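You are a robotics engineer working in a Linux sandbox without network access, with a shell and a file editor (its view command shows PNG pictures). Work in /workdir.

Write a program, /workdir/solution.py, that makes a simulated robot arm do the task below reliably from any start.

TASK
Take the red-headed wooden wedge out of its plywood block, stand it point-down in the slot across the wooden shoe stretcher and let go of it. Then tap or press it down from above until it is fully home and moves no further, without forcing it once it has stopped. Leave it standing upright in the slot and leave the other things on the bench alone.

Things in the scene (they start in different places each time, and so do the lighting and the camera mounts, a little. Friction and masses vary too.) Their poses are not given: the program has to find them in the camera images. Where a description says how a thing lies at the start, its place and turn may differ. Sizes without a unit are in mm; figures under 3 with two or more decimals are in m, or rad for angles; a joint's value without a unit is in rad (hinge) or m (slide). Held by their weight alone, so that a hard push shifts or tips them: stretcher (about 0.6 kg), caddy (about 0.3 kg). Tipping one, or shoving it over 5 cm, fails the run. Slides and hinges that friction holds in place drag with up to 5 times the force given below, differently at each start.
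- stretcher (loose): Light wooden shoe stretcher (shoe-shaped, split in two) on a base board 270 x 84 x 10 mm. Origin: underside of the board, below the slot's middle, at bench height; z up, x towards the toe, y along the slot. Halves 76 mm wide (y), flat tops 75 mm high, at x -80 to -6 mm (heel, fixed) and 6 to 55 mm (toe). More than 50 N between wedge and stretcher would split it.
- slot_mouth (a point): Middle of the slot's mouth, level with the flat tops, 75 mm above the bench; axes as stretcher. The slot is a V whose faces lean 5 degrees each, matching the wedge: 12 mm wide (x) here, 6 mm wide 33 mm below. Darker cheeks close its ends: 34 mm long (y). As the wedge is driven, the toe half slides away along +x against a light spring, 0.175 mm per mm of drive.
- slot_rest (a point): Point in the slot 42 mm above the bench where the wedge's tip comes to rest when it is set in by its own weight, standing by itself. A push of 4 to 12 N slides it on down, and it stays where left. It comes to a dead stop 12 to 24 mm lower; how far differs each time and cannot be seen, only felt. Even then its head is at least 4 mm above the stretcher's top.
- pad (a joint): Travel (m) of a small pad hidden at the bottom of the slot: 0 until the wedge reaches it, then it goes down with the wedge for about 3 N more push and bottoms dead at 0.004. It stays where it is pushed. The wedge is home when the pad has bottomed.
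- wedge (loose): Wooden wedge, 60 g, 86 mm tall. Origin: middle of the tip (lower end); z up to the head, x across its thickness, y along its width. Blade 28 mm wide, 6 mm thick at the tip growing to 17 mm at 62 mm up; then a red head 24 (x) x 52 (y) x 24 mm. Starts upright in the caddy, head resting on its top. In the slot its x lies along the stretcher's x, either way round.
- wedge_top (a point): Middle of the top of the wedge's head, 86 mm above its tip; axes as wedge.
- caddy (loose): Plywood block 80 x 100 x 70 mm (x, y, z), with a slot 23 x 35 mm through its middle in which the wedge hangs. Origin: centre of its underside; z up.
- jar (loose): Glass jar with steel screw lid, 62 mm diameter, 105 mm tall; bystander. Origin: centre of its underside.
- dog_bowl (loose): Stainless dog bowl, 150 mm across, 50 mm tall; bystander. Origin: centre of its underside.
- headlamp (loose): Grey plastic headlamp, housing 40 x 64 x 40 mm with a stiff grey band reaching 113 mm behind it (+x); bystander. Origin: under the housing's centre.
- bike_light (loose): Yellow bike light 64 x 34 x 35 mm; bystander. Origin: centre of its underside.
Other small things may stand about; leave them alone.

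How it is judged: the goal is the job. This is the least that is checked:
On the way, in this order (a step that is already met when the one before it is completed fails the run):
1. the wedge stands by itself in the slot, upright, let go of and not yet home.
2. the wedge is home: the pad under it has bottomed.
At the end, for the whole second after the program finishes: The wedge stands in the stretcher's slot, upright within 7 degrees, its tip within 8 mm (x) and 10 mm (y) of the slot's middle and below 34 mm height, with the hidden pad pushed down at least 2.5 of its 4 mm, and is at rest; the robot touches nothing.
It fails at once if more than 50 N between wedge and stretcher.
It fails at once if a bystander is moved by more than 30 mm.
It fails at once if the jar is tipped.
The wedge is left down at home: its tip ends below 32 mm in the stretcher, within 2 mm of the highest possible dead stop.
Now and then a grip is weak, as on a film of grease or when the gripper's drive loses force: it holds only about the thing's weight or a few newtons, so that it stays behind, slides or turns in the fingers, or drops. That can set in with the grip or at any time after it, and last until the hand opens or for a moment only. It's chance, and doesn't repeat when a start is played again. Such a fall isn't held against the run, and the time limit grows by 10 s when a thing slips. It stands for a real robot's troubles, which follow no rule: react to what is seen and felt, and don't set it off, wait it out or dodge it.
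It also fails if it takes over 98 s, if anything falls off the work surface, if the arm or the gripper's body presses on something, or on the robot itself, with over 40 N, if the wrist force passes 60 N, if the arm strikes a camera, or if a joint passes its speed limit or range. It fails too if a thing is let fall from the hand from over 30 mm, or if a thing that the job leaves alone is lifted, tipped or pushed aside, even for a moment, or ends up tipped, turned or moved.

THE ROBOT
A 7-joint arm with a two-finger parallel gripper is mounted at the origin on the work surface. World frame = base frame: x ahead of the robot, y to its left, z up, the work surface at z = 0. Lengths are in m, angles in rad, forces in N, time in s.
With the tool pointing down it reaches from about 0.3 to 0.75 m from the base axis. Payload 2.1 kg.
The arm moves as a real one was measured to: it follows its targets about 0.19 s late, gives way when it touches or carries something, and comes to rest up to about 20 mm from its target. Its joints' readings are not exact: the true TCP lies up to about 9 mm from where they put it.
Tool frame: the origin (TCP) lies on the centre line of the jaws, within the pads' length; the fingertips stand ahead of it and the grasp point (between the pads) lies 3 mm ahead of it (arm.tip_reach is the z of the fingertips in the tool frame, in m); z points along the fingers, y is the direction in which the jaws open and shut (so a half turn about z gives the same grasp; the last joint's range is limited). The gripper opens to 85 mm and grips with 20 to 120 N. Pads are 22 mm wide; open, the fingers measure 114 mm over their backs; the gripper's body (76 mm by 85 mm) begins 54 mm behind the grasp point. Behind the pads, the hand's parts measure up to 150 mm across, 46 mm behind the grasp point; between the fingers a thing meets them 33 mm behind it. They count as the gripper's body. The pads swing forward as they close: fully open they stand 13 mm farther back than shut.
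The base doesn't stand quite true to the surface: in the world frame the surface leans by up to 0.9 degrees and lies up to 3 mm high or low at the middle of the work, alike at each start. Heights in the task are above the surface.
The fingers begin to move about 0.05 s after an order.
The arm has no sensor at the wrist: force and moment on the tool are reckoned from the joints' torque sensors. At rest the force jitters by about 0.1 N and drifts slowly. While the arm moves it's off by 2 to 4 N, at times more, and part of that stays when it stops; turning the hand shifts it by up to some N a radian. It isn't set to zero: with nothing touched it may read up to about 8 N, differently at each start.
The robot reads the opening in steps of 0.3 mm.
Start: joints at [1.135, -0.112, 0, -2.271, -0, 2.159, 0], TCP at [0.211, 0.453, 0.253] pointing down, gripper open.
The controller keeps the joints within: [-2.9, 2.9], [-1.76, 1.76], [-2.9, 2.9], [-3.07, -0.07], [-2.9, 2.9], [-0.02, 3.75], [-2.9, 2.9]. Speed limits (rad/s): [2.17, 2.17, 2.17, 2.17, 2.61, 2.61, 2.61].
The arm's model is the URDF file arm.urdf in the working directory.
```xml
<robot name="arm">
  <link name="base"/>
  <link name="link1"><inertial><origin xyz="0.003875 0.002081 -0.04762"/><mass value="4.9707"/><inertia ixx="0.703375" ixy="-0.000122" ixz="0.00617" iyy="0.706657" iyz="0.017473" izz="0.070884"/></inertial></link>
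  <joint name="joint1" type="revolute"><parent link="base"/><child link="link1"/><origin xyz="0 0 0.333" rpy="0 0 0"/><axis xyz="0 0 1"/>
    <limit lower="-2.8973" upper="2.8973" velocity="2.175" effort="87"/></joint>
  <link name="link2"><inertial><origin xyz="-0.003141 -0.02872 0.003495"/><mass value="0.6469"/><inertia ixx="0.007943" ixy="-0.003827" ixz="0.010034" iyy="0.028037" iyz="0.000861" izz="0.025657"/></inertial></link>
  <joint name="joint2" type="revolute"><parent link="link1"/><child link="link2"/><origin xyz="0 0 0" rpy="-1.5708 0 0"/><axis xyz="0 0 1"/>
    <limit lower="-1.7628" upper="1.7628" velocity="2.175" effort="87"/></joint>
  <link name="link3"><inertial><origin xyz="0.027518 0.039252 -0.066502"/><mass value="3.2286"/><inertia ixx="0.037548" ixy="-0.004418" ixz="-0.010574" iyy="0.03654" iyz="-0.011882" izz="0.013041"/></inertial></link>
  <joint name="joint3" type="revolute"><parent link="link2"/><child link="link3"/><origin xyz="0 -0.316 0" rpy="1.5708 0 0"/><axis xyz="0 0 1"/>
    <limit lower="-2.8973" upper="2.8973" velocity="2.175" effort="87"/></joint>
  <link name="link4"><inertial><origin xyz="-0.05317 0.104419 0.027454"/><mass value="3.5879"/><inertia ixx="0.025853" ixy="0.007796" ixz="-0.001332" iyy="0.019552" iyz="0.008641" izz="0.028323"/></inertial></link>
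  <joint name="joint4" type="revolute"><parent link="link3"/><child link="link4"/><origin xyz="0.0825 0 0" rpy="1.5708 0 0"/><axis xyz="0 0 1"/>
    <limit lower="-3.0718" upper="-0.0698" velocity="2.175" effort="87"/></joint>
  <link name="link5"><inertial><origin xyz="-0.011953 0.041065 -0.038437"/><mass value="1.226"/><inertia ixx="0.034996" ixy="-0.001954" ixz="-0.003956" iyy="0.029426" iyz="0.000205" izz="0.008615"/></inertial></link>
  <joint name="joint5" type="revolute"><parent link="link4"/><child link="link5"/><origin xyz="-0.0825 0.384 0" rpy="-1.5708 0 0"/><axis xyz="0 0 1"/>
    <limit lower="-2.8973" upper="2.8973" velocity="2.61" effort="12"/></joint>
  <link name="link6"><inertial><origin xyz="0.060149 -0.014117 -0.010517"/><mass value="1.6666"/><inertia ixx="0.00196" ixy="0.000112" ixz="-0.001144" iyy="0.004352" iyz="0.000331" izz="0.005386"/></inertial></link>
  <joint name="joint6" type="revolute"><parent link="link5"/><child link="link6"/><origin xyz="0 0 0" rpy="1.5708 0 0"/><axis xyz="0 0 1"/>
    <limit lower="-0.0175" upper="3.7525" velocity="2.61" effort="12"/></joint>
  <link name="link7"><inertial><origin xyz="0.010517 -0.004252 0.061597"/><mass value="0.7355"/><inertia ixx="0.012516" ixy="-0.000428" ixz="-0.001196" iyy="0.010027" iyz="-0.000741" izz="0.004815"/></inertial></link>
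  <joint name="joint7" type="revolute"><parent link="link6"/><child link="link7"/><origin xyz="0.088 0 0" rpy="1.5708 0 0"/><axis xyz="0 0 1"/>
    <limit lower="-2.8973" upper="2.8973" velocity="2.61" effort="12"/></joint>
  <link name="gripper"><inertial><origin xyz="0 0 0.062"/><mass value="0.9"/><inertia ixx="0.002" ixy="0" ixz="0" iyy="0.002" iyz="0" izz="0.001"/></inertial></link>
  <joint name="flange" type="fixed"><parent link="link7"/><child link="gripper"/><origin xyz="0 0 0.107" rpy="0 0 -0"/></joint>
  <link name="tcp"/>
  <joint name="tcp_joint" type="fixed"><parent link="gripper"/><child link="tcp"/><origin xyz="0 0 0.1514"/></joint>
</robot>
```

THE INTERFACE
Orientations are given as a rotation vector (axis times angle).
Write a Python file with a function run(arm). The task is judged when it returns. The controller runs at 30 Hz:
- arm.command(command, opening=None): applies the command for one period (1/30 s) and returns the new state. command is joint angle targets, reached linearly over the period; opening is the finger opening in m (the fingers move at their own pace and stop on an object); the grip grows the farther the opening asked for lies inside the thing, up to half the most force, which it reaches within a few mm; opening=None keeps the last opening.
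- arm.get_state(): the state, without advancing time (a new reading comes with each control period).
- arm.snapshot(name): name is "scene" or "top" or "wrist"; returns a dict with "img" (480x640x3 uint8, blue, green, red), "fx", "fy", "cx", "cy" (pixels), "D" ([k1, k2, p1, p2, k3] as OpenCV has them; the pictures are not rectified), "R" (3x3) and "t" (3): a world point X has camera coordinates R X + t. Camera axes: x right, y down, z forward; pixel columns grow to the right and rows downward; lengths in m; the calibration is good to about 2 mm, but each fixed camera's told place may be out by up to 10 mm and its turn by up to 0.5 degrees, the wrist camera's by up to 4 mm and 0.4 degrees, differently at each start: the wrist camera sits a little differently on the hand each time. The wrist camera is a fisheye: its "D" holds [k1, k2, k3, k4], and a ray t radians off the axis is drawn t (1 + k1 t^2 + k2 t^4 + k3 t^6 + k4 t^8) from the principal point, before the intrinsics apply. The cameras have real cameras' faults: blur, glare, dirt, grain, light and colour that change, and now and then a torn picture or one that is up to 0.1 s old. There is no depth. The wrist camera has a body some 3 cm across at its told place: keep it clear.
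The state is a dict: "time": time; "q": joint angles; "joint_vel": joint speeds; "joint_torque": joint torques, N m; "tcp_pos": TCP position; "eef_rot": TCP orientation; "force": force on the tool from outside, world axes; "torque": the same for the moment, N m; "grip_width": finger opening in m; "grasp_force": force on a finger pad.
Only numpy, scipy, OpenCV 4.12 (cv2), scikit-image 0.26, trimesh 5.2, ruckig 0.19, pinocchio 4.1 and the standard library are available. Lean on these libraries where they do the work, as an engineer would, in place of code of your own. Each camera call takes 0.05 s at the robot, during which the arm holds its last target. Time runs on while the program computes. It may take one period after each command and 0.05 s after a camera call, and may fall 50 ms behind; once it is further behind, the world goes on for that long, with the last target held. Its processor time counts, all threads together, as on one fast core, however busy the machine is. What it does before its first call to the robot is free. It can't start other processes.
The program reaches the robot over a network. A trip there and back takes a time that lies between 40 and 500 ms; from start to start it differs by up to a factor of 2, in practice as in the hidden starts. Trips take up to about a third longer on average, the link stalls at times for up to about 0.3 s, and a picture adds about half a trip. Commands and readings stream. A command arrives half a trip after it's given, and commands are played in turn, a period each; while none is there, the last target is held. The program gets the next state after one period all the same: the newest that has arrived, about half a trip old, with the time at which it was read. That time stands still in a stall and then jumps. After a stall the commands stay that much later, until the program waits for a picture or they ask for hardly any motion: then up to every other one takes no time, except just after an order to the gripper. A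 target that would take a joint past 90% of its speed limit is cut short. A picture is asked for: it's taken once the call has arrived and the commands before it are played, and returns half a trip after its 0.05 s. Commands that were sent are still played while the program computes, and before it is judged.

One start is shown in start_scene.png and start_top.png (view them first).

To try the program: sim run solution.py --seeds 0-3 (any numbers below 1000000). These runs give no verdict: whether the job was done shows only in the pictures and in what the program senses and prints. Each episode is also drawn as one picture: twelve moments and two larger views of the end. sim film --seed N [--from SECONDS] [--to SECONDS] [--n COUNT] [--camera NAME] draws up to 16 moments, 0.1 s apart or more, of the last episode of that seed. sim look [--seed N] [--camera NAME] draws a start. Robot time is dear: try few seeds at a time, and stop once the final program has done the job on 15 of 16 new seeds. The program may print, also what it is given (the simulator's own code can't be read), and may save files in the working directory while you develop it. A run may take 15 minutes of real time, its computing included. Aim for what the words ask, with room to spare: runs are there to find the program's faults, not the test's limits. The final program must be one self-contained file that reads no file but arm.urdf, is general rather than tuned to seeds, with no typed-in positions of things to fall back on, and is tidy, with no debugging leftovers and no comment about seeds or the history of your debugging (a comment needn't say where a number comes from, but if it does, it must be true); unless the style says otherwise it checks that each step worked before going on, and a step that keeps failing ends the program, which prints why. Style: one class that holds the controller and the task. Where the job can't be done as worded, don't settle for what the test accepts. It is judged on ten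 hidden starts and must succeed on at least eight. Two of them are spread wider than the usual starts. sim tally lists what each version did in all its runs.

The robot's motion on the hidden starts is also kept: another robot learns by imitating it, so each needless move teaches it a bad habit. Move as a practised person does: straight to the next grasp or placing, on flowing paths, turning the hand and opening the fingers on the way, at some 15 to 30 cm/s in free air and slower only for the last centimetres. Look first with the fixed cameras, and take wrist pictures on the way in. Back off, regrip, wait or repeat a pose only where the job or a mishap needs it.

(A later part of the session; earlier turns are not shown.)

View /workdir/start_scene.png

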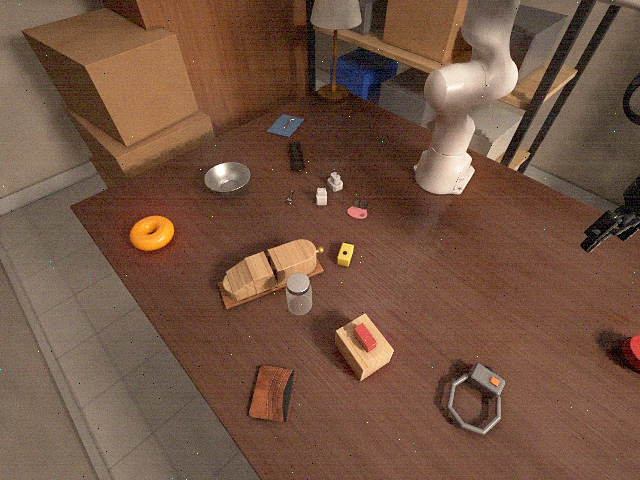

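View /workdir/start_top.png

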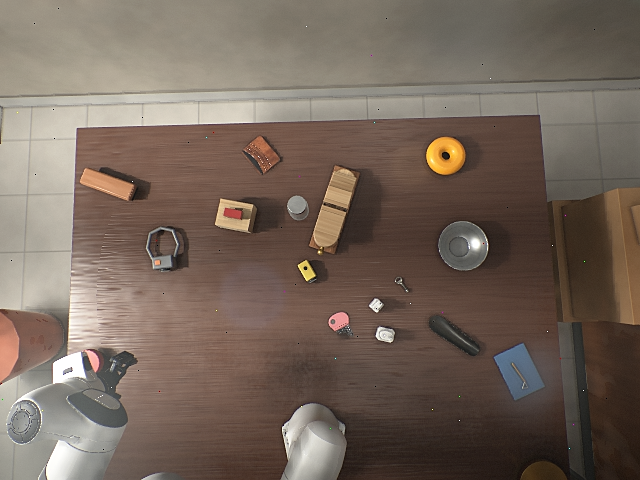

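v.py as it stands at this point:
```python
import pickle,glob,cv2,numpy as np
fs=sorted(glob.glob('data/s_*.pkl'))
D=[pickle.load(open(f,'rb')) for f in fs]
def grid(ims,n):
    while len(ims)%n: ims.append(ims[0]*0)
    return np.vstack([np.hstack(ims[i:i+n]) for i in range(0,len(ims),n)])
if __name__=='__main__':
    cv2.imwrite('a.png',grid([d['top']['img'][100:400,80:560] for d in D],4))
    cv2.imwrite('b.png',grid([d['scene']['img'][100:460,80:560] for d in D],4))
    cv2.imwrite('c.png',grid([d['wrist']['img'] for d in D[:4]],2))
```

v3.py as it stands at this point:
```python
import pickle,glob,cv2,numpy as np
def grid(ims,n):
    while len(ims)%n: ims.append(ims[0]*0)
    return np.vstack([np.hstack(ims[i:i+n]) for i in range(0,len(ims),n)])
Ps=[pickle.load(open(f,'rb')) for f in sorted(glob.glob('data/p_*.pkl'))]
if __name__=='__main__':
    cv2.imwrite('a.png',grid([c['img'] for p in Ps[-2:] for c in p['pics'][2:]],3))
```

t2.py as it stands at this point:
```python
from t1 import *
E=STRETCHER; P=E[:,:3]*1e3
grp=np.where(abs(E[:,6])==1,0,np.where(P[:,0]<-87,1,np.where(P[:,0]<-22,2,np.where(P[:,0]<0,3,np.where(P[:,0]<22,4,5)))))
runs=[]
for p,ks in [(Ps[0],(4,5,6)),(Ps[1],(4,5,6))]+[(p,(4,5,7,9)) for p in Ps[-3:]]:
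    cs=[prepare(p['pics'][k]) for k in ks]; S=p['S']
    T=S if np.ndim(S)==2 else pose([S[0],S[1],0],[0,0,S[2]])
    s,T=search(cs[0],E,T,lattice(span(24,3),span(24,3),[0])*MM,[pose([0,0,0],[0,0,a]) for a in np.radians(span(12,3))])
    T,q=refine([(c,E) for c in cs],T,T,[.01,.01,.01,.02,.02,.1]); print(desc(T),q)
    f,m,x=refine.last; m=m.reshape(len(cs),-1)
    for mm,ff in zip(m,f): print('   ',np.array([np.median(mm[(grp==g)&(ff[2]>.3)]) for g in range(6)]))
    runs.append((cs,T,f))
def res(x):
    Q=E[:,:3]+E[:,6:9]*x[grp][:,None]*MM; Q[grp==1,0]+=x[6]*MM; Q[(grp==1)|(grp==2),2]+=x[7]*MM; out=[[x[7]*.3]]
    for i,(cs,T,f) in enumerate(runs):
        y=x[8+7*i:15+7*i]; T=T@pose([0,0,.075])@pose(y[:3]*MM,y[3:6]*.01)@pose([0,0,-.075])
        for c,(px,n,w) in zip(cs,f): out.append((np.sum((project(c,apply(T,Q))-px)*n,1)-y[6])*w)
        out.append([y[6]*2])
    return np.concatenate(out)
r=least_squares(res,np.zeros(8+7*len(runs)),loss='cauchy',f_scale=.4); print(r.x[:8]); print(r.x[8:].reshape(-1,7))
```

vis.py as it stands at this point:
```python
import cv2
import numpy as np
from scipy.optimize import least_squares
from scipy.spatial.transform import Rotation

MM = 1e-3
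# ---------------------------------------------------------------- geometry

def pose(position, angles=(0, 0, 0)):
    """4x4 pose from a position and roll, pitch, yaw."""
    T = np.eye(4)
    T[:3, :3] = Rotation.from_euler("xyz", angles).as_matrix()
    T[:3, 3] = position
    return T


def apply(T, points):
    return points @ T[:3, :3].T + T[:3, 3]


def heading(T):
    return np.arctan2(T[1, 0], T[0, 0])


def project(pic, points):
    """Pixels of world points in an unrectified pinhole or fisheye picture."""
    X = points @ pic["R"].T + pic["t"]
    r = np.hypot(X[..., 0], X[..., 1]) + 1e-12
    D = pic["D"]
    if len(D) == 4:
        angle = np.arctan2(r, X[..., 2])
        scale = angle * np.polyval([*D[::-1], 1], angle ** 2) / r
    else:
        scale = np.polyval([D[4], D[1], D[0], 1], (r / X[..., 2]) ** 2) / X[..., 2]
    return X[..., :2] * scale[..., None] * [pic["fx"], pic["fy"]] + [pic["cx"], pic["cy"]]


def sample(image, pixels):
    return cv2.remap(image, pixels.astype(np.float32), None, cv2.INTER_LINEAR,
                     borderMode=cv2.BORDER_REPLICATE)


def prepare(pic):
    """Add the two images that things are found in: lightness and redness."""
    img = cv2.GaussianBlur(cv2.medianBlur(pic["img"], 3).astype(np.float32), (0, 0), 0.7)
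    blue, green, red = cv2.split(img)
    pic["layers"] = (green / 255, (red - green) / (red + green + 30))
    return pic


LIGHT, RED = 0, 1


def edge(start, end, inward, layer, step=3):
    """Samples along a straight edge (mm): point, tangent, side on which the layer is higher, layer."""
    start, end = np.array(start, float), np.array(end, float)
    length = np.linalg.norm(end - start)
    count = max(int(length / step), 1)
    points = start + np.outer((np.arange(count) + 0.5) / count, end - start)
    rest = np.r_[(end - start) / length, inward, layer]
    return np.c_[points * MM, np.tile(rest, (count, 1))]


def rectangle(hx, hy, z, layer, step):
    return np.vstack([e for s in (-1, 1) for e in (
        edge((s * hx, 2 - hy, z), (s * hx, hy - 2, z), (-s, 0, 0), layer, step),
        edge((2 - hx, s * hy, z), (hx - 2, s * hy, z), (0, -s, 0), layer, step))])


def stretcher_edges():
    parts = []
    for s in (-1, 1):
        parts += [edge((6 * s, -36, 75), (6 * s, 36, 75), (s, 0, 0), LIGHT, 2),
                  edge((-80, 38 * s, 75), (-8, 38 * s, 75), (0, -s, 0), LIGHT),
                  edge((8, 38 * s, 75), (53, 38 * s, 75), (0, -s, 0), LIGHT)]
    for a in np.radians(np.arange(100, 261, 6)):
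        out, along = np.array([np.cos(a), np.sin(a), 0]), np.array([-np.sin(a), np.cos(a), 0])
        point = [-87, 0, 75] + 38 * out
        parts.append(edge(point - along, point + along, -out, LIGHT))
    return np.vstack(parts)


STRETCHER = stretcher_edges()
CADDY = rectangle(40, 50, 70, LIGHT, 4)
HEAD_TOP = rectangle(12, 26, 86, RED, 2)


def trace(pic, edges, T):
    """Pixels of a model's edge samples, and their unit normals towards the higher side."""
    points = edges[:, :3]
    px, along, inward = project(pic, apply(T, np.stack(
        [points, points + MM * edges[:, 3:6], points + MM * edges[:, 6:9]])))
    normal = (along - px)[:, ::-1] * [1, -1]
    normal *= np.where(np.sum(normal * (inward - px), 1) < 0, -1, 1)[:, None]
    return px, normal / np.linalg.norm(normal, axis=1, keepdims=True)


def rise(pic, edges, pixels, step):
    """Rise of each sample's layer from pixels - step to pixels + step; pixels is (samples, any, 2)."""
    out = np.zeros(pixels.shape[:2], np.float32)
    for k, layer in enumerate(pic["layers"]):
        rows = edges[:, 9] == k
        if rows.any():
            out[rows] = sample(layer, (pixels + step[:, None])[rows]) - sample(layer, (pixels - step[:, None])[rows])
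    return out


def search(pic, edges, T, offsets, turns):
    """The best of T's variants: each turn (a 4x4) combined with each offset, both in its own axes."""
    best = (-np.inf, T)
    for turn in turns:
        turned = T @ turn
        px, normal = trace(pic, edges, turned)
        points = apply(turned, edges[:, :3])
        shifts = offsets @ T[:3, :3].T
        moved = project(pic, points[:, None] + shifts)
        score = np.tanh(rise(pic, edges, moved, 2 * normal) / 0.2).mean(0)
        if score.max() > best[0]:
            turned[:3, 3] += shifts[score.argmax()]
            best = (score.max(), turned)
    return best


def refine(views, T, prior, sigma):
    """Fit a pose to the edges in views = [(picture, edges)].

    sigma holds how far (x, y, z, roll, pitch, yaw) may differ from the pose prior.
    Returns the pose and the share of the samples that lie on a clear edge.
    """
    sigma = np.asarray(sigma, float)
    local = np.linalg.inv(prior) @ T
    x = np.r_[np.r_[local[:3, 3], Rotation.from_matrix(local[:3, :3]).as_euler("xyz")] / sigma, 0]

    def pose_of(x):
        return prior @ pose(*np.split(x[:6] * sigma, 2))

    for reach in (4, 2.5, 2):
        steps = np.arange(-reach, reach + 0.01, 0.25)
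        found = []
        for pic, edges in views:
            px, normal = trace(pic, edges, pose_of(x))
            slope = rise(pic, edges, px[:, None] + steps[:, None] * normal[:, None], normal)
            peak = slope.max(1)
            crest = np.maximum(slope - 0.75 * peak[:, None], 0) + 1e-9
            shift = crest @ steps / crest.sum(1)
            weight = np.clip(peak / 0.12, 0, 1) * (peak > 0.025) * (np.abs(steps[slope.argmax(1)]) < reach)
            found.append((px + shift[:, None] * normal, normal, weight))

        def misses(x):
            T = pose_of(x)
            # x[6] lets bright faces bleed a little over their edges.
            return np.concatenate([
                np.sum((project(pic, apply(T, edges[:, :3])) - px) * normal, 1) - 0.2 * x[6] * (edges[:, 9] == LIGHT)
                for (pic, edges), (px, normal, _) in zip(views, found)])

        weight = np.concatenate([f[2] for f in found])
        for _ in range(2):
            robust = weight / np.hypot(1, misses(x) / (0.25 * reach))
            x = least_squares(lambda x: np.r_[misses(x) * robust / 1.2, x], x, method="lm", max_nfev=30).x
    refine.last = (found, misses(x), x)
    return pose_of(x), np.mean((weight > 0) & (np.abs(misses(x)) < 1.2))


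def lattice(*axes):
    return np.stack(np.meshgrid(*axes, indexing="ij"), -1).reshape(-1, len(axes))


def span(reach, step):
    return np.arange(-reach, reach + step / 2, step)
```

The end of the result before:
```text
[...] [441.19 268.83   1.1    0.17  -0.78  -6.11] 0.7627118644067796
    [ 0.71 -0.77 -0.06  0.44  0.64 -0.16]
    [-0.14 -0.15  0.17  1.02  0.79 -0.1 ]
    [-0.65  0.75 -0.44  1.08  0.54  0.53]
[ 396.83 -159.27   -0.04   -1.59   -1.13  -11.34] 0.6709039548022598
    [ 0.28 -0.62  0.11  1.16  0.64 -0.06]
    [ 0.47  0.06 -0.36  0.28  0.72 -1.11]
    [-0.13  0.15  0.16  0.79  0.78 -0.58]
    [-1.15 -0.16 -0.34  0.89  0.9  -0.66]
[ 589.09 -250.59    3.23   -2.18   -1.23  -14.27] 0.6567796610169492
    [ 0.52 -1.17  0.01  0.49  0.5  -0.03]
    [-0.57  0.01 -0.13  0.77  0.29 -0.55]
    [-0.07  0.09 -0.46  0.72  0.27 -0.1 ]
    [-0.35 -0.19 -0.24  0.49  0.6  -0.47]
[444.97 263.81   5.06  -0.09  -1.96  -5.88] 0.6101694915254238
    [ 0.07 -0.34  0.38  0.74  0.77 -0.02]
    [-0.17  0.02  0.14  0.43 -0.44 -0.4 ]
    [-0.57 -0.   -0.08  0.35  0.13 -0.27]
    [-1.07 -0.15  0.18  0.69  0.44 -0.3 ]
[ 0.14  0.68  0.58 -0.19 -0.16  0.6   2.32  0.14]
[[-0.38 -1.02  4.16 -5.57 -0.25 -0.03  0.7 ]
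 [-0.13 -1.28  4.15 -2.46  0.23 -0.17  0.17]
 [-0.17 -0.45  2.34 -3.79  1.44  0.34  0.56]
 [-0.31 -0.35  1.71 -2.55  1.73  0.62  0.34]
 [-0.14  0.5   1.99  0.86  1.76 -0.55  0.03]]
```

```bash
cd /workdir; sed -i 's/out.append(\[y\[6\]\*2\])/out.extend([[y[6]*2]]); out.extend([Rotation.from_matrix(T[:3,:3]).as_euler("xyz")[:2]*25]*20)/; s/\[.01,.01,.01,.02,.02,.1\]/[.01,.01,.01,.005,.005,.1]/' t2.py; python t2.py | grep -v '^    '
```

```text
[ 396.05 -156.24   -2.19   -0.1    -0.08  -11.19] 0.8436911487758946
[440.51 269.07   0.22   0.07  -0.21  -5.93] 0.7740112994350282
[ 396.17 -156.91   -1.96   -0.11   -0.23  -11.08] 0.6440677966101694
[ 588.68 -247.63    1.31   -0.21   -0.28  -13.94] 0.6299435028248588
[443.53 263.35   2.73  -0.12  -0.54  -6.27] 0.5748587570621468
[ 0.16  0.96  0.79  0.01  0.04  0.73  2.13 -0.04]
[[-0.43 -1.04  4.25 -4.42 -0.14 -0.01  0.67]
 [-0.22 -1.51  4.54 -0.36 -0.02 -0.26  0.17]
 [-0.26 -0.73  3.93 -3.74  0.35  0.03  0.55]
 [-0.48 -0.59  3.49 -3.84  0.35  0.06  0.32]
 [-0.56  1.07  4.14  0.07 -0.25  0.04  0.12]]
```

```bash
cd /workdir; cat > solution.py <<'E'
"""Move the red-headed wedge from its caddy into the shoe stretcher's slot and press it home.

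The fixed cameras find both things roughly; the wrist camera measures them by fitting their
edges. The held wedge and the slot are measured in one picture, so that the camera's mounting
error cancels. The wedge is pressed with shut fingers, under a slowly rising, limited force.
"""
from itertools import product

import cv2
import numpy as np
import pinocchio as pin
import ruckig
from scipy.optimize import least_squares
from scipy.spatial.transform import Rotation

MM, DEG, DT = 1e-3, np.pi / 180, 1 / 30

# The wedge, from its tip, and heights of that tip in the stretcher and the caddy.
HEAD_MIDDLE, HEAD_TOP = 74 * MM, 86 * MM
MOUTH, REST, HIGHEST_STOP, IN_CADDY, CARRY = 75 * MM, 42 * MM, 30 * MM, 8 * MM, 125 * MM

# Pressing forces, N.
DRAG_RANGE = (4, 12)  # what slides the wedge down to the pad
PAD_PUSH = 19         # on top of that: more than the stiffest pad holds
MOST_FORCE = 33

# The arm's servo, as identified from its motion in free air.
JOINT_STIFFNESS = np.diag([40., 30, 50, 25, 35, 25, 10])
JOINT_DAMPING = np.diag([4., 6, 5, 5, 3, 2, 1])
FLANGE_STIFFNESS = np.diag([400.] * 3 + [15.] * 3)
FLANGE_DAMPING = np.diag([37.] * 3 + [2.] * 3)
FRICTION, FRICTION_PER_LOAD = np.array([.81, .80, .72, .71, .73, .81, .445]), 0.013
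TORQUE_OFFSET = np.array([-.08, .25, .04, -.85, .05, -.09, .10])
EXTRA_WEIGHT, EXTRA_MOMENT = 3.72, np.array([-.209, .06, -.107])

FAST, NEAR, SLOW = 0.28, 0.12, 0.04  # m/s
TURN_RADIUS = 0.2                    # m of travel that a turn of one radian counts as
JOINT_SPEED = 1.5


# ---------------------------------------------------------------- geometry

def pose(position=(0, 0, 0), angles=(0, 0, 0)):
    """4x4 pose from a position and roll, pitch, yaw."""
    T = np.eye(4)
    T[:3, :3] = pin.rpy.rpyToMatrix(*map(float, angles))
    T[:3, 3] = position
    return T


def coordinates(T):
    return np.r_[T[:3, 3], pin.rpy.matrixToRpy(T[:3, :3])]


def rise_by(height):
    return pose((0, 0, height))


def turn_by(yaw):
    return pose(angles=(0, 0, yaw))


def apply(T, points):
    return points @ T[:3, :3].T + T[:3, 3]


def relative(A, B):
    return np.linalg.inv(A) @ B


def wrap(angle):
    return (angle + np.pi) % (2 * np.pi) - np.pi


def span(reach, step):
    return np.arange(-reach, reach + step / 2, step)


def lattice(*axes):
    return np.stack(np.meshgrid(*axes, indexing="ij"), -1).reshape(-1, len(axes))


# ---------------------------------------------------------------- pictures

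LIGHT, RED = 0, 1


def prepare(pic):
    """Add the camera's place, and the layers that edges are sought in: lightness and redness."""
    pic["clean"] = cv2.GaussianBlur(cv2.medianBlur(pic["img"], 3).astype(np.float32), (0, 0), 0.7)
    _, green, red = cv2.split(pic["clean"])
    pic["layers"] = (green / 255, (red - green) / (cv2.GaussianBlur(red + green, (0, 0), 5) + 30))
    pic["eye"] = -pic["R"].T @ pic["t"]
    return pic


def project(pic, points):
    """Pixels of world points in an unrectified pinhole or fisheye picture."""
    X = points @ pic["R"].T + pic["t"]
    r = np.hypot(X[..., 0], X[..., 1]) + 1e-12
    D = pic["D"]
    if len(D) == 4:
        angle = np.arctan2(r, X[..., 2])
        scale = angle * np.polyval([*D[::-1], 1], angle ** 2) / r
    else:
        scale = np.polyval([D[4], D[1], D[0], 1], (r / X[..., 2]) ** 2) / X[..., 2]
    return X[..., :2] * scale[..., None] * [pic["fx"], pic["fy"]] + [pic["cx"], pic["cy"]]


def sample(image, pixels):
    return cv2.remap(image, pixels.astype(np.float32), None, cv2.INTER_LINEAR,
                     borderMode=cv2.BORDER_REPLICATE)


# ---------------------------------------------------------------- rough search in plan views

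CELL = 4 * MM
PLAN_X, PLAN_Y = np.arange(0.2, 0.85, CELL), np.arange(-0.56, 0.56, CELL)


def plan_view(pic, height):
    """The picture laid out on a level plane over the arm's reach, as log(blue, green, red)."""
    points = lattice(PLAN_X, PLAN_Y, [height]).reshape(len(PLAN_X), len(PLAN_Y), 3)
    return np.log(sample(pic["clean"], project(pic, points)) + 20)


def patch(x, y, x0, x1, half_width):
    """Soft mask of a rectangle, all in mm."""
    return np.clip(np.minimum(np.minimum(x - x0, x1 - x), half_width - abs(y)) * MM / CELL + 0.5, 0, 1)


def stretcher_contrasts(x, y):
    """(layer, higher, lower) regions: two light halves with a dark gap between them."""
    around = patch(x, y, -140, 140, 68) * (1 - patch(x, y, -140, 140, 44))
    gap = patch(x, y, -6, 6, 34)
    return [(LIGHT, patch(x, y, -100, -45, 30), around), (LIGHT, patch(x, y, 45, 100, 30), around),
            (LIGHT, patch(x, y, -30, 30, 34) * (1 - gap), gap)]


def caddy_contrasts(x, y):
    """(layer, higher, lower) regions: a red head on a light block."""
    head = patch(x, y, -11, 11, 24)
    top = patch(x, y, -38, 38, 48) * (1 - patch(x, y, -18, 18, 32))
    around = patch(x, y, -65, 65, 75) * (1 - patch(x, y, -45, 45, 55))
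    return [(LIGHT, top, around), (RED, head, top), (RED, head, around)]


def templates(contrasts, reach):
    grid = span(reach, CELL / MM)
    out = {}
    for yaw in np.arange(-90, 90, 10) * DEG:
        x = grid[:, None] * np.cos(yaw) + grid * np.sin(yaw)
        y = grid * np.cos(yaw) - grid[:, None] * np.sin(yaw)
        out[yaw] = [(layer, np.float32(high / high.sum() - low / low.sum())) for layer, high, low in contrasts(x, y)]
    return out


def spot(pics, kernels, height):
    """Pose on the bench, and score, of the thing that matches the templates in all the pictures."""
    maps = []
    for pic in pics:
        view = plan_view(pic, height)
        layers = (view[..., 1].copy(), view[..., 2] - view[..., 1])
        maps.append(np.cbrt([np.prod([np.maximum(cv2.filter2D(layers[layer], -1, kernel), 0)
                                      for layer, kernel in parts], axis=0) for parts in kernels.values()]))
    slack = 5  # cells by which a camera may be out
    window = np.ones((2 * slack + 1,) * 2, np.uint8)
    agreed = np.mean([[cv2.dilate(one, window) for one in stack] for stack in maps], axis=0)
    turn, i, j = np.unravel_index(agreed.argmax(), agreed.shape)
    i, j = max(i - slack, 0), max(j - slack, 0)
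    places, scores = [], []
    for stack in maps:
        near = stack[turn, i:i + 2 * slack + 1, j:j + 2 * slack + 1]
        di, dj = np.unravel_index(near.argmax(), near.shape)
        places.append((PLAN_X[i + di], PLAN_Y[j + dj], 0))
        scores.append(near.max() + 1e-6)
    return pose(np.average(places, 0, scores), (0, 0, list(kernels)[turn])), agreed.max()


STRETCHER_TEMPLATES = templates(stretcher_contrasts, 156)
CADDY_TEMPLATES = templates(caddy_contrasts, 100)


# ---------------------------------------------------------------- edge models and their fit

def edge(start, end, inward, layer, step=3):
    """Samples along an edge given in mm. A row: point, tangent, side where the layer is higher, layer."""
    start, end = np.array(start, float), np.array(end, float)
    length = np.linalg.norm(end - start)
    count = max(int(length / step), 1)
    points = start + np.outer((np.arange(count) + 0.5) / count, end - start)
    return np.c_[points * MM, np.tile(np.r_[(end - start) / length, inward, layer], (count, 1))]


def stretcher_edges():
    parts = []
    for s in (-1, 1):
        parts.append(edge((6 * s, -36, 75), (6 * s, 36, 75), (s, 0, 0), LIGHT, 2))
        for x0, x1, y in ((-84, -23, 37.2), (-20, -7, 38), (7, 20, 38), (23, 54, 37.2)):
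            parts.append(edge((x0, y * s, 75), (x1, y * s, 75), (0, -s, 0), LIGHT))
    for a in np.arange(100, 261, 6) * DEG:
        out, along = np.array([np.cos(a), np.sin(a), 0]), np.array([-np.sin(a), np.cos(a), 0])
        point = [-85, 0, 75] + 37.2 * out
        parts.append(edge(point - along, point + along, -out, LIGHT))
    return np.vstack(parts)


def block_faces(low, high, layer, step):
    """Faces of an upright block between two (half x, half y, z) levels: (middle, normal, edges).

    Each edge is (its samples, the index of the face beyond it).
    """
    corners = np.array([(sx * hx, sy * hy, z) for hx, hy, z in (low, high)
                        for sx, sy in ((1, 1), (-1, 1), (-1, -1), (1, -1))], float)
    loops = [(3, 2, 1, 0), (4, 5, 6, 7), (0, 1, 5, 4), (1, 2, 6, 5), (2, 3, 7, 6), (3, 0, 4, 7)]
    faces = []
    for loop in loops:
        points = corners[list(loop)]
        normal = np.cross(points[1] - points[0], points[2] - points[1])
        normal /= np.linalg.norm(normal)
        edges = []
        for a, b in zip(loop, loop[1:] + loop[:1]):
            along = (corners[b] - corners[a]) / np.linalg.norm(corners[b] - corners[a])
            beyond = next(k for k, other in enumerate(loops) if other != loop and a in other and b in other)
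            edges.append((edge(corners[a] + along, corners[b] - along, np.cross(normal, along), layer, step), beyond))
        faces.append((points.mean(0) * MM, normal, edges))
    return faces


STRETCHER = stretcher_edges()
CADDY = np.vstack([samples for samples, _ in block_faces((40, 50, 0), (40, 50, 70), LIGHT, 4)[1][2]])
HEAD = block_faces((12, 26, 62), (12, 26, 86), RED, 2)
BLADE = block_faces((3, 14, 0), (8.5, 14, 62), LIGHT, 3)


def outline(faces, eye):
    """Edges of a block seen from eye: those of the face seen most squarely, and the silhouette."""
    facing = [normal @ (eye - middle) / np.linalg.norm(eye - middle) for middle, normal, _ in faces]
    main = np.argmax(facing)
    return np.vstack([samples for k, (_, _, edges) in enumerate(faces) for samples, beyond in edges
                      if k == main or facing[k] > 0.2 >= facing[beyond]])


def wedge_edges(pic, T, blade=False):
    """Edges of the wedge's head at pose T, and if asked those of the blade that the head does not hide."""
    eye = apply(np.linalg.inv(T), pic["eye"])
    edges = outline(HEAD, eye)
    if blade:
        hull = cv2.convexHull(np.float32(project(pic, apply(T, edges[:, :3]))))
        more = outline(BLADE, eye)
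        clear = [cv2.pointPolygonTest(hull, px, True) < -2 for px in project(pic, apply(T, more[:, :3]))]
        edges = np.vstack([edges, more[clear]])
    return edges


def trace(pic, edges, T):
    """Pixels of edge samples, and their unit normals towards the higher side."""
    points = edges[:, :3]
    px, along, inward = project(pic, apply(T, np.stack(
        [points, points + MM * edges[:, 3:6], points + MM * edges[:, 6:9]])))
    normal = (along - px)[:, ::-1] * [1, -1]
    normal *= np.where(np.sum(normal * (inward - px), 1) < 0, -1, 1)[:, None]
    return px, normal / (np.linalg.norm(normal, axis=1, keepdims=True) + 1e-9)


def slope(pic, edges, pixels, step):
    """Rise of each sample's layer from pixels - step to pixels + step; pixels is (samples, any, 2)."""
    out = np.zeros(pixels.shape[:2], np.float32)
    for k, layer in enumerate(pic["layers"]):
        rows = edges[:, 9] == k
        if rows.any():
            out[rows] = sample(layer, (pixels + step[:, None])[rows]) - sample(layer, (pixels - step[:, None])[rows])
    return out


def search(pic, model, poses, shifts):
    """Score and pose of the best match among the poses, each tried at all the world shifts.

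    model(T) gives the edges to be seen at pose T.
    """
    best = (-np.inf, None)
    for T in poses:
        edges = model(T)
        _, normal = trace(pic, edges, T)
        pixels = project(pic, apply(T, edges[:, :3])[:, None] + shifts)
        score = np.tanh(slope(pic, edges, pixels, 2 * normal) / 0.2).mean(0)
        if score.max() > best[0]:
            best = (score.max(), pose(shifts[score.argmax()]) @ T)
    return best


def refine(pic, edges, T, sigma, pivot=HEAD_MIDDLE):
    """Fit pose T to the picture; returns it and the share of the samples that lie on a clear edge.

    sigma is how far T may be out: x, y, z in mm, and roll, pitch, yaw in degrees about a
    point at height pivot, all in its own axes.
    """
    sigma = np.asarray(sigma) * np.repeat([MM, DEG], 3)
    x = np.zeros(7)  # the last is how far light faces bleed over their edges

    def pose_of(x):
        return T @ rise_by(pivot) @ pose(*np.split(x[:6] * sigma, 2)) @ rise_by(-pivot)

    def misses(x):
        off = np.sum((project(pic, apply(pose_of(x), edges[:, :3])) - found) * normal, 1)
        return off - 0.25 * x[6] * (edges[:, 9] == LIGHT)

    for reach in (4, 2.5, 2):
        steps = span(reach, 0.25)
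        px, normal = trace(pic, edges, pose_of(x))
        profile = slope(pic, edges, px[:, None] + steps[:, None] * normal[:, None], normal)
        peak = profile.max(1)
        crest = np.maximum(profile - 0.75 * peak[:, None], 0) + 1e-9
        found = px + (crest @ steps / crest.sum(1))[:, None] * normal
        weight = np.clip(peak / 0.1, 0, 1) * (peak > 0.02) * (np.abs(steps[profile.argmax(1)]) < reach)
        for _ in range(2):
            robust = weight / np.hypot(1, misses(x) / (0.25 * reach))
            x = least_squares(lambda x: np.r_[misses(x) * robust, x], x, method="lm", max_nfev=30).x
    return pose_of(x), np.mean((weight > 0) & (np.abs(misses(x)) < 1.3))


def fit_on_bench(pic, edges, rough, height, turns=(0,)):
    """Pose of an upright thing that is known to a few cm, or None."""
    poses = [rough @ turn_by(turn + yaw * DEG) for turn in turns for yaw in span(15, 3)]
    _, T = search(pic, lambda T: edges, poses, lattice(span(27, 3), span(27, 3), [0]) * MM)
    T, support = refine(pic, edges, T, (10, 10, 7, 0.6, 0.6, 6), height)
    return T if support > 0.5 else None


def fit_wedge(pic, poses, shifts, sigma, blade=False):
    """Pose of the wedge near one of the poses, or None."""
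    score, T = search(pic, lambda T: wedge_edges(pic, T, blade), poses, shifts)
    T, support = refine(pic, wedge_edges(pic, T, blade), T, sigma)
    return T if score > 0.25 and support > 0.45 else None


def tilted(T, roll=0, pitch=0, yaw=0):
    """The wedge at T, turned about the middle of its head by angles in degrees."""
    return T @ rise_by(HEAD_MIDDLE) @ pose(angles=np.array([roll, pitch, yaw]) * DEG) @ rise_by(-HEAD_MIDDLE)


def red_spots(pic, known):
    """Places on the bench that look as red as the wedge's head and were not red in the known picture."""
    def redness(pic):
        blue, green, red = cv2.split(plan_view(pic, 20 * MM))
        excess = cv2.GaussianBlur(red - green - np.maximum(green - blue, 0), (0, 0), 1.2)
        return excess - np.median(excess)

    now = redness(pic)
    fresh = now - cv2.dilate(redness(known), np.ones((9, 9), np.uint8)).clip(0) * 0.7
    spots = []
    while len(spots) < 3 and fresh.max() > 0.08:
        i, j = np.unravel_index(fresh.argmax(), fresh.shape)
        spots.append(np.array([PLAN_X[i], PLAN_Y[j], 20 * MM]))
        cv2.circle(fresh, (int(j), int(i)), 12, 0, -1)
    return spots


def lying_poses(pic, point, floors):
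    """Ways a fallen wedge can lie on one of the floors with its head on the line of sight to point."""
    ray = point - pic["eye"]
    sides = ((12 * MM, pose(angles=(0, 82 * DEG, 0))), (26 * MM, pose(angles=(79 * DEG, 0, 0))))
    for floor, (height, lie), yaw in product(floors, sides, np.arange(0, 360, 10) * DEG):
        head = pic["eye"] + ray * (floor + height - pic["eye"][2]) / ray[2]
        yield pose(head, (0, 0, yaw)) @ lie @ rise_by(-HEAD_MIDDLE)


# Points on the hand in the tool frame: pads, knuckles, body and camera.
HAND = np.vstack([lattice([-11, 11], [-48, -33, 33, 48], [17, 0]), lattice([-18, 18], [-70, -35, 0, 35, 70], [-43]),
                  lattice([-38, 0, 38], [-42, 0, 42], [-51, -85, -120, -160]),
                  lattice([-85], [-15, 15], [-105, -135])]) * MM


# ---------------------------------------------------------------- the robot

class WedgeDriver:
    """The arm's controller and the task."""

    def __init__(self, arm):
        self.arm = arm
        self.model = pin.buildModelFromUrdf("arm.urdf")
        self.data = self.model.createData()
        self.tcp, self.flange = self.model.getFrameId("tcp"), self.model.getFrameId("gripper")
        self.state = arm.get_state()
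        self.q = np.array(self.state["q"])  # reference joint angles
        self.speed = np.zeros(7)
        self.sliding = np.zeros(7)          # way each joint last moved, from -1 to 1
        self.opening = 0.085
        self.push = 0.0                     # downward force asked of the hand
        self.stretcher = self.caddy = self.wedge = self.start_view = None
        self.grip = None                    # pose of the wedge in the tool frame
        self.width = None                   # size of the head between the fingers

    # ---- controller

    def forward(self, q):
        pin.framesForwardKinematics(self.model, self.data, q)
        return self.data.oMf[self.tcp].homogeneous

    def jacobian(self, q, frame):
        return pin.computeFrameJacobian(self.model, self.data, q, frame, pin.LOCAL_WORLD_ALIGNED)

    def inverse(self, goal, q):
        """Joint angles near q that put the TCP at goal with joint 3 left as it is, or None."""
        q, free = q.copy(), [0, 1, 3, 4, 5, 6]
        for _ in range(40):
            T = self.forward(q)
            error = np.r_[goal[:3, 3] - T[:3, 3], pin.log3(goal[:3, :3] @ T[:3, :3].T)]
            if np.linalg.norm(error) < 1e-5:
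                inside = (q > self.model.lowerPositionLimit + 0.1) & (q < self.model.upperPositionLimit - 0.1)
                return q if inside.all() else None
            J = self.jacobian(q, self.tcp)[:, free]
            q[free] += np.linalg.solve(J.T @ J + 1e-5 * np.eye(6), J.T @ error).clip(-0.3, 0.3)
        return None

    def joint_path(self, points):
        """Joint angles along tool coordinates from the present reference, or None if out of reach."""
        path = [self.q]
        for x in points:
            path.append(self.inverse(pose(x[:3], x[3:]), path[-1]))
            if path[-1] is None:
                return None
        return np.array(path)

    @staticmethod
    def waypoint(T):
        """Tool coordinates, with the yaw unwrapped so that the last joint stays within its range."""
        x = coordinates(T)
        bearing = np.arctan2(x[1], x[0])
        x[3] %= 2 * np.pi
        x[5] = bearing - wrap(bearing - x[5])
        return x

    @property
    def hand(self):
        return self.forward(np.array(self.state["q"]))

    def step(self, q):
        """One period along the reference, led by as much as the soft servo would give way."""
        speed = (q - self.q) / DT
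        self.sliding = np.clip(self.sliding + (q - self.q) / 5e-4, -1, 1)
        J = self.jacobian(q, self.flange)
        gravity = pin.computeGeneralizedGravity(self.model, self.data, q).copy()
        moment = np.cross(self.forward(q)[:3, :3] @ EXTRA_MOMENT, [0, 0, 1])
        torque = (TORQUE_OFFSET + J.T @ np.r_[0, 0, EXTRA_WEIGHT, moment]
                  + (FRICTION + FRICTION_PER_LOAD * np.abs(gravity)) * self.sliding
                  + 0.7 * (JOINT_DAMPING + J.T @ FLANGE_DAMPING @ J) @ speed
                  + 0.7 * (pin.rnea(self.model, self.data, q, speed, (speed - self.speed) / DT) - gravity)
                  - self.push * self.jacobian(q, self.tcp)[2])
        target = q + np.linalg.solve(JOINT_STIFFNESS + J.T @ FLANGE_STIFFNESS @ J, torque)
        self.q, self.speed = q, speed
        self.state = self.arm.command(target, self.opening)

    def hold(self, seconds, until=lambda: False):
        """Stay put for a time, or until the condition holds; returns whether it did."""
        for _ in range(round(seconds / DT)):
            self.step(self.q)
            if until():
                return True
        return False

    @staticmethod
    def progress(length, speed):
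        """Share of a leg done after each period, jerk-limited."""
        request, result = ruckig.InputParameter(1), ruckig.Trajectory(1)
        request.target_position = [length]
        request.max_velocity, request.max_acceleration, request.max_jerk = [speed], [0.7], [3.0]
        ruckig.Ruckig(1).calculate(request, result)
        times = np.minimum(np.arange(DT, result.duration + DT, DT), result.duration)
        return np.array([result.at_time(t)[0][0] for t in times]) / length

    def move(self, *legs, overlap=0.45, abort=lambda: False):
        """Flow through the legs (pose, speed), each begun before the last is over; False if aborted."""
        start = previous = self.waypoint(self.forward(self.q))
        points = np.array([start])
        for goal, speed in legs:
            change = self.waypoint(goal) - previous
            length = max(np.linalg.norm(change[:3]), TURN_RADIUS * np.linalg.norm(change[3:]), MM)
            shares = self.progress(length, speed)
            begin = max(len(points) - min(round(overlap / DT), len(shares)), 0)
            points = np.pad(points, ((0, begin + len(shares) - len(points)), (0, 0)), mode="edge")
            points[begin:] += np.outer(shares, change)
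            previous = previous + change
        path = self.joint_path(points)
        if path is None:
            raise RuntimeError("the arm cannot reach where it has to go")
        pace = min(1, JOINT_SPEED * DT / (np.abs(np.diff(path, axis=0)).max() + 1e-9))
        index, rate, aborted = 0.0, pace, False
        while index < len(path) - 1 and rate > 0:
            index += rate
            self.step(np.array([np.interp(index, np.arange(len(path)), joint) for joint in path.T]))
            aborted = aborted or abort()
            rate -= aborted * pace / 8
        return not aborted

    def look(self, camera="wrist"):
        """A picture with the arm at rest; the reference then starts from where the arm really is."""
        if self.speed.any():
            self.hold(0.2)
        pic = self.arm.snapshot(camera)
        self.state = self.arm.get_state()
        self.q = np.array(self.state["q"])
        return prepare(dict(pic))

    # ---- planning

    def travel(self, *goals):
        """Joint travel through the hand poses; infinite if the arm cannot follow them."""
        stops = [self.waypoint(T) for T in (self.forward(self.q), *goals)]
        path = self.joint_path(np.vstack([np.linspace(a, b, 11)[1:] for a, b in zip(stops, stops[1:])]))
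        return np.inf if path is None else np.abs(np.diff(path, axis=0)).max(1).sum()

    def clearance(self, hand):
        """Least distance from the hand to the bench, the caddy and the stretcher."""
        points = apply(hand, HAND)
        gaps = [points[:, 2] - self.caddy[2, 3]]
        for T, size in ((self.caddy, (40, 50, 70)), (self.stretcher, (135, 42, 75))):
            gaps.append((np.abs(apply(np.linalg.inv(T), points)) - np.array(size) * MM).max(1))
        return np.min(gaps)

    def hand_at_slot(self, grip, turn, height):
        return self.stretcher @ turn_by(turn) @ rise_by(height) @ np.linalg.inv(grip)

    def slot_turn(self, grip, *before):
        """Cost and turn of the better way round to stand the wedge in the slot."""
        options = []
        for turn in (0, np.pi):
            hand = self.hand_at_slot(grip, turn, CARRY)
            way = hand[:3, 3] - self.wedge[:3, 3]
            camera_trails = hand[:3, 0] @ way > 0
            options.append((self.travel(*before, hand) + 0.8 * camera_trails, turn))
        return min(options)

    def choose_grip(self):
        """Across the head's thickness or width; a lying wedge needs the hand leant against its axis."""
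        options = []
        for quarter, lean in product(range(4), (0,) if self.wedge[2, 2] > 0.85 else (-55, -45, -35, 35, 45, 55)):
            deep = lean == 0 or quarter % 2
            hand = (rise_by(HEAD_MIDDLE) @ pose(angles=(np.pi, lean * DEG, quarter * np.pi / 2))
                    @ rise_by(-(14 if deep else 16) * MM))
            grip, hand = np.linalg.inv(hand), self.wedge @ hand
            if abs(hand[2, 1]) > 0.55 or hand[2, 2] > -0.6 or (lean == 0 and quarter % 2 == 0):
                continue
            cost = self.slot_turn(grip, hand)[0] + abs(lean) / 30 + max(0.01 - self.clearance(hand), 0) * 300
            if lean == 0 or self.clearance(hand) > -4 * MM:
                options.append((cost, 0.024 if quarter % 2 else 0.052, grip))
        if not options or min(option[0] for option in options) == np.inf:
            raise RuntimeError("the wedge lies where the hand cannot take it and stand it up")
        _, self.width, self.grip = min(options, key=lambda option: option[0])

    # ---- seeing

    def survey(self):
        """Find the caddy and the stretcher roughly, with the fixed cameras."""
        for _ in range(3):
            pics = [self.look("top"), self.look("scene")]
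            self.stretcher, stretcher_score = spot(pics, STRETCHER_TEMPLATES, MOUTH)
            self.caddy, caddy_score = spot(pics, CADDY_TEMPLATES, IN_CADDY + HEAD_MIDDLE)
            if min(stretcher_score, caddy_score) > 0.15:
                self.start_view = pics[0]
                self.wedge = self.caddy @ rise_by(IN_CADDY)
                return
        raise RuntimeError("the fixed cameras do not show the stretcher and the wedge")

    def wedge_in_caddy(self, pic):
        caddy = fit_on_bench(pic, CADDY, self.caddy, 70 * MM)
        if caddy is None:
            return None
        self.caddy = caddy
        poses = [caddy @ rise_by(IN_CADDY) @ turn_by(yaw * DEG) for yaw in span(15, 3)]
        return fit_wedge(pic, poses, lattice(span(6, 1), span(6, 1), [0]) * MM, (5, 5, 0.5, 0.1, 0.1, 5))

    def wedge_in_slot(self, pic):
        """Pose of the wedge if it stands upright in the slot, else None."""
        poses = [self.stretcher @ rise_by(height) for height in np.arange(16, 52, 4) * MM]
        wedge = fit_wedge(pic, poses, lattice(span(6, 1), span(6, 1), [0]) * MM, (5, 5, 5, 1.5, 1.5, 3))
        if wedge is not None:
            x, y, z = relative(self.stretcher, wedge @ rise_by(HEAD_TOP))[:3, 3]
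            if abs(x) < 7 * MM and abs(y) < 9 * MM and z < HEAD_TOP + REST + 12 * MM:
                return wedge
        return None

    def wedge_lying(self, pic):
        """Pose of a fallen wedge anywhere in the picture, or None."""
        best = (0, None)
        for point in red_spots(pic, self.start_view):
            floors = [self.caddy[2, 3]]
            for T, size in ((self.caddy, (45, 55, 70)), (self.stretcher, (125, 45, 75))):
                size, ray = np.array(size) * MM, point - pic["eye"]
                above = pic["eye"] + ray * (size[2] + 15 * MM - pic["eye"][2]) / ray[2]
                if (np.abs(apply(np.linalg.inv(T), above))[:2] < size[:2]).all():
                    floors.append(T[2, 3] + size[2])
            best = max(best, search(pic, lambda T: wedge_edges(pic, T, True), lying_poses(pic, point, floors),
                                    lattice(span(18, 3), span(18, 3), [0]) * MM), key=lambda match: match[0])
        return None if best[1] is None else self.wedge_near(pic, best[1])

    @staticmethod
    def wedge_near(pic, T):
        centre = pose(apply(T, np.array([0, 0, HEAD_MIDDLE])))
        poses = [centre @ turn_by(yaw * DEG) @ relative(centre, T) for yaw in span(12, 3)]
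        return fit_wedge(pic, poses, lattice(span(14, 2), span(14, 2), [0]) * MM, (4, 4, 4, 4, 4, 4), blade=True)

    def measure_grip(self, pic):
        """Update the wedge's pose in the hand; False if it is not seen there."""
        hand, grip = self.hand, self.grip
        held = hand @ grip
        narrow = self.width < 0.03
        blade = grip[2, 2] > -0.95
        across, along, down = hand[:3, 1], hand[:3, 0], hand[:3, 2]
        free = np.array([0, 1, 1, 1, 0, 0] if narrow else [1, 0, 1, 0, 1, 0])  # what the pads leave open
        sideways = np.array([4, 0, 0, 0, 0, 0] if narrow else [0, 4, 0, 0, 0, 0])
        swung = [tilted(held, *(angle * free[3:5])) for angle in span(30, 5)]
        shifts = lattice(span(5, 1), span(9, 1.5), np.arange(-6, 19, 3)) * MM @ [across, along, down]
        slipped = fit_wedge(pic, swung, shifts, 0.3 + sideways + 5 * free, blade)
        if slipped is None:
            return False
        steady = fit_wedge(pic, [held], np.outer(span(6, 0.5) * MM, across),
                           0.3 + sideways + free * [1, 1, 0.7, 0.2, 0.2, 0], blade)
        if steady is not None:
            edges = wedge_edges(pic, steady, blade)
            apart = np.sum((trace(pic, edges, slipped)[0] - trace(pic, edges, steady)[0]) * trace(pic, edges, steady)[1], 1)
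        self.grip = relative(hand, slipped if steady is None or np.abs(apart).mean() > 1.2 else steady)
        return True

    # ---- task

    def in_caddy(self):
        return self.wedge[2, 2] > 0.98 and np.linalg.norm(relative(self.caddy, self.wedge)[:3, 3]) < 20 * MM

    def dropped(self):
        return self.state["grip_width"] < self.width - 6 * MM

    def pick(self):
        """Close the fingers on the wedge's head; False if they do not hold it."""
        self.choose_grip()
        self.opening = self.width + 0.022
        above = self.wedge @ np.linalg.inv(self.grip) @ rise_by(-0.06)
        if self.in_caddy():
            self.move((above, FAST))
        else:
            self.move((rise_by(max(0.2 - above[2, 3], 0.03)) @ above, FAST), (above, FAST))
        for _ in range(2):
            pic = self.look()
            wedge = self.wedge_in_caddy(pic) if self.in_caddy() else self.wedge_near(pic, self.wedge)
            if wedge is not None:
                break
        else:
            return False
        self.wedge = wedge
        grasp = wedge @ np.linalg.inv(self.grip)
        self.move((grasp @ rise_by(-0.05), NEAR), (grasp, NEAR))
        self.opening = 0
        gripped = self.hold(2, until=lambda: self.state["grasp_force"] > 15)
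        if not gripped or abs(self.state["grip_width"] - self.width) > 4 * MM:
            self.let_go()
            return False
        # The pads centre the head and square it to themselves, but leave it as it was in their plane.
        offset = coordinates(relative(self.hand, grasp))
        self.grip = pose(offset[:3] * [1, 0, 1], offset[3:] * [0, 1, 0]) @ self.grip
        return True

    def carry(self):
        """Lift the wedge clear and bring it over the stretcher, the slot in view; returns its turn or None."""
        hand = self.forward(self.q)
        lifted = rise_by(CARRY - self.wedge[2, 3]) @ hand
        turn = self.slot_turn(self.grip, lifted)[1]
        above = self.hand_at_slot(self.grip, turn, CARRY)
        short = above[:3, 0] * [1, 1, 0] * 0.035
        return turn if self.move((lifted, FAST), (pose(short) @ above, FAST), abort=self.dropped) else None

    def insert(self, turn):
        """Lower the wedge until it rests in the slot; False if it is lost on the way."""
        for attempt, along in enumerate((0, 2.5, -2.5, 0, 4.5, -4.5)):
            pic = self.look()
            if self.dropped():
                return False
            stretcher = fit_on_bench(pic, STRETCHER, self.stretcher, MOUTH, (0, np.pi))
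            if stretcher is None or not self.measure_grip(pic):
                continue
            turn += np.pi * (relative(self.stretcher, stretcher)[0, 0] < 0)
            self.stretcher = stretcher
            aside = pose(stretcher[:3, 1] * along * MM)
            over, down = (aside @ self.hand_at_slot(self.grip, turn, height) for height in (MOUTH + 10 * MM, REST))
            free = self.state["force"][2]

            def depth_left():
                return self.state["tcp_pos"][2] - down[2, 3]

            def blocked():
                return self.dropped() or (self.state["force"][2] > free + 8 and depth_left() > 10 * MM)

            if self.move((over, NEAR), (down, SLOW), overlap=0.25, abort=blocked):
                self.hold(1.2, until=lambda: blocked() or depth_left() < 4 * MM)
            if self.dropped():
                return False
            if depth_left() < 10 * MM:
                return True
            print("the tip met the slot's rim; looking again")
            self.move((over, NEAR), (pose(over[:3, 0] * [1, 1, 0] * 0.035 + [0, 0, 0.035]) @ over, NEAR), overlap=0.25)
        raise RuntimeError("the wedge does not go into the slot")

    def let_go(self, *onward):
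        """Open the fingers and draw them off the head."""
        self.opening = self.width + 0.022
        self.hold(0.3)
        self.move((self.forward(self.q) @ rise_by(-0.035), NEAR), *onward)

    def press_pose(self, wedge, gap):
        """Hand upright with its fingertips at a gap over the wedge's head, turned as little as can be."""
        above = wedge @ rise_by(HEAD_TOP + self.arm.tip_reach + gap)
        return min((above @ pose(angles=(np.pi, 0, quarter * np.pi / 2)) for quarter in range(4)), key=self.travel)

    def find_wedge(self):
        """Look for the wedge after a mishap; True if it stands in the slot."""
        print("the wedge is not where it should be; looking for it")
        self.opening = 0.085
        x = self.waypoint(self.hand)
        places = [x[:2], self.caddy[:2, 3], self.stretcher[:2, 3]]
        for place in places:
            self.move((pose((*place, 0.25), (np.pi, 0, x[5])), FAST))
            pic = self.look()
            for finder in (self.wedge_in_caddy, self.wedge_in_slot, self.wedge_lying):
                wedge = finder(pic)
                if wedge is not None:
                    self.wedge = wedge
                    return finder == self.wedge_in_slot
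        raise RuntimeError("the wedge cannot be found")

    def stand_wedge(self):
        """Get the wedge to stand by itself in the slot."""
        for _ in range(4):
            turn = self.carry() if self.pick() else None
            if turn is not None and self.insert(turn):
                self.let_go((self.press_pose(self.stretcher @ rise_by(REST), 20 * MM), NEAR))
                self.wedge = self.wedge_in_slot(self.look())
                if self.wedge is not None:
                    return
            if self.find_wedge():
                self.move((self.press_pose(self.wedge, 20 * MM), FAST))
                return
        raise RuntimeError("the wedge keeps slipping from the hand")

    def press(self):
        """Push on the head until it stands still under more force than the pad can hold; False if it never does."""
        self.opening = 0
        self.hold(0.2)
        touch = self.press_pose(pose(self.wedge[:3, 3]) @ pose(angles=coordinates(self.stretcher)[3:]), 0)
        self.move((touch, NEAR / 2))
        zero = self.state["force"][2] + 1
        trail, moving = [], []  # (time, height, force), all and while going down
        home = False
        while not home and len(trail) < 8 / DT and self.state["tcp_pos"][2] > touch[2, 3] - 40 * MM:
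            now, height, force = self.state["time"], self.state["tcp_pos"][2], self.state["force"][2] - zero
            trail.append((now, height, force))
            earlier = [h for t, h, _ in trail if t <= now - 0.25]
            still = bool(earlier) and earlier[-1] - height < 0.4 * MM
            if len(trail) > 2 and trail[-3][1] - height > 0.25 * MM:
                moving.append(trail[-2])
            drag = np.median([f for _, h, f in moving if 4.5 * MM < h - height < 8 * MM] or [0])
            last = np.median([f for _, _, f in moving[-6:]] or [0])
            goal = min(max(np.clip(drag, *DRAG_RANGE) + PAD_PUSH, last + 6), MOST_FORCE)
            home = still and force > goal - 0.5
            self.push += DT * np.clip(1.3 * (goal + 2 - force), -20, 14)
            self.step(self.q)
        print(f"pressed {(touch[2, 3] - height) / MM:.1f} mm down, sliding at {drag:.1f} N, last moved at {last:.1f} N, "
              f"{'stopped dead' if home else 'no stop felt'} at {force:.1f} N")
        for push in np.linspace(self.push, 0, 16)[1:]:
            self.push = push
            self.step(self.q)
        self.opening = 0.046
        self.move((rise_by(25 * MM) @ touch, NEAR))
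        return home

    def run(self):
        self.survey()
        self.stand_wedge()
        for _ in range(3):
            stopped = self.press()
            self.wedge = self.wedge_in_slot(self.look())
            if self.wedge is None:
                if not self.find_wedge():
                    self.stand_wedge()
            elif stopped and relative(self.stretcher, self.wedge)[2, 3] < HIGHEST_STOP + 6 * MM:
                print("the wedge is home")
                return
        raise RuntimeError("the wedge does not go home")


def run(arm):
    try:
        WedgeDriver(arm).run()
    except RuntimeError as error:
        print("stopped:", error)
E
cat > t3.py <<'E'
from solution import *
from v import D
from v3 import Ps,grid
import time; cv2.setNumThreads(1)
np.set_printoptions(precision=2,suppress=True,linewidth=200)
d6=lambda T:None if T is None else coordinates(T)/np.repeat([MM,DEG],3)
if __name__=='__main__':
  for d in D:
    t=time.time(); pics=[prepare(d['top']),prepare(d['scene'])]; out=[]
    for K,h in ((STRETCHER_TEMPLATES,.075),(CADDY_TEMPLATES,.082)):
        T,s=spot(pics,K,h); out+=[d6(T)[[0,1,5]],round(s,2)]
        ps=[]
        for p in pics:
            p=dict(p); p['clean']=p['clean'].copy(); c=project(p,T[:3,3]+[0,0,.05]); m=np.zeros((480,640),np.uint8)
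            cv2.circle(m,np.int32(c),22,1,-1); p['clean'][m>0]=np.median(p['clean'][150:300,200:450].reshape(-1,3),0); ps.append(p)
        out.append(round(spot(ps,K,h)[1],2)); out.append([int(np.linalg.norm(spot([p],K,h)[0][:3,3]-T[:3,3])*1e3) for p in pics])
    print(*out)
  t=time.time(); spot(pics,STRETCHER_TEMPLATES,.075); print(time.time()-t)
E
python t3.py
```

```text
[ 494.65 -287.33   20.  ] 0.65 0.4 [7, 10] [636.24 123.88 -20.  ] 0.5 0.25 [9, 8]
[513.65 192.23 -20.  ] 0.57 0.4 [7, 6] [558.52 -60.    40.  ] 0.52 0.17 [5, 6]
[ 536.   -261.07    0.  ] 0.64 0.26 [2, 5] [533.81 119.62 -20.  ] 0.48 0.27 [4, 4]
[606.19 165.03 -20.  ] 0.75 0.39 [9, 11] [ 522.3  -159.48  -30.  ] 0.61 0.12 [8, 11]
[ 392.   -151.05  -10.  ] 0.68 0.48 [3, 547] [526.14 288.   -30.  ] 0.44 0.18 [2, 1]
[565.77 125.32 -20.  ] 0.66 0.35 [5, 7] [ 633.95 -200.    -10.  ] 0.62 0.26 [1, 2]
[435.29 264.93 -10.  ] 0.6 0.33 [5, 5] [ 547.35 -224.65    0.  ] 0.45 0.19 [4, 6]
[ 580.85 -236.85  -10.  ] 0.64 0.3 [4, 6] [470.05 191.9    0.  ] 0.52 0.21 [4, 4]
[419.07 333.53  10.  ] 0.75 0.44 [3, 5] [ 563.24 -148.76   10.  ] 0.52 0.21 [4, 6]
[ 464.65 -212.33   20.  ] 0.51 0.26 [8, 9] [470.35  90.82  40.  ] 0.34 0.11 [6, 2]
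[549.92 207.7  -20.  ] 0.67 0.4 [7, 8] [ 444.   -298.31    0.  ] 0.53 0.22 [5, 10]
[425.96 155.47 -20.  ] 0.53 0.26 [12, 7] [ 578.38 -224.    -50.  ] 0.49 0.11 [6, 5]
[ 425.3 -177.3  -20. ] 0.59 0.37 [1, 2] [581.58 116.   -20.  ] 0.53 0.24 [1, 2]
[ 595.5 -106.5  -10. ] 0.61 0.42 [4, 7] [630.17 180.   -60.  ] 0.48 0.11 [1, 2]
0.41529226303100586
```

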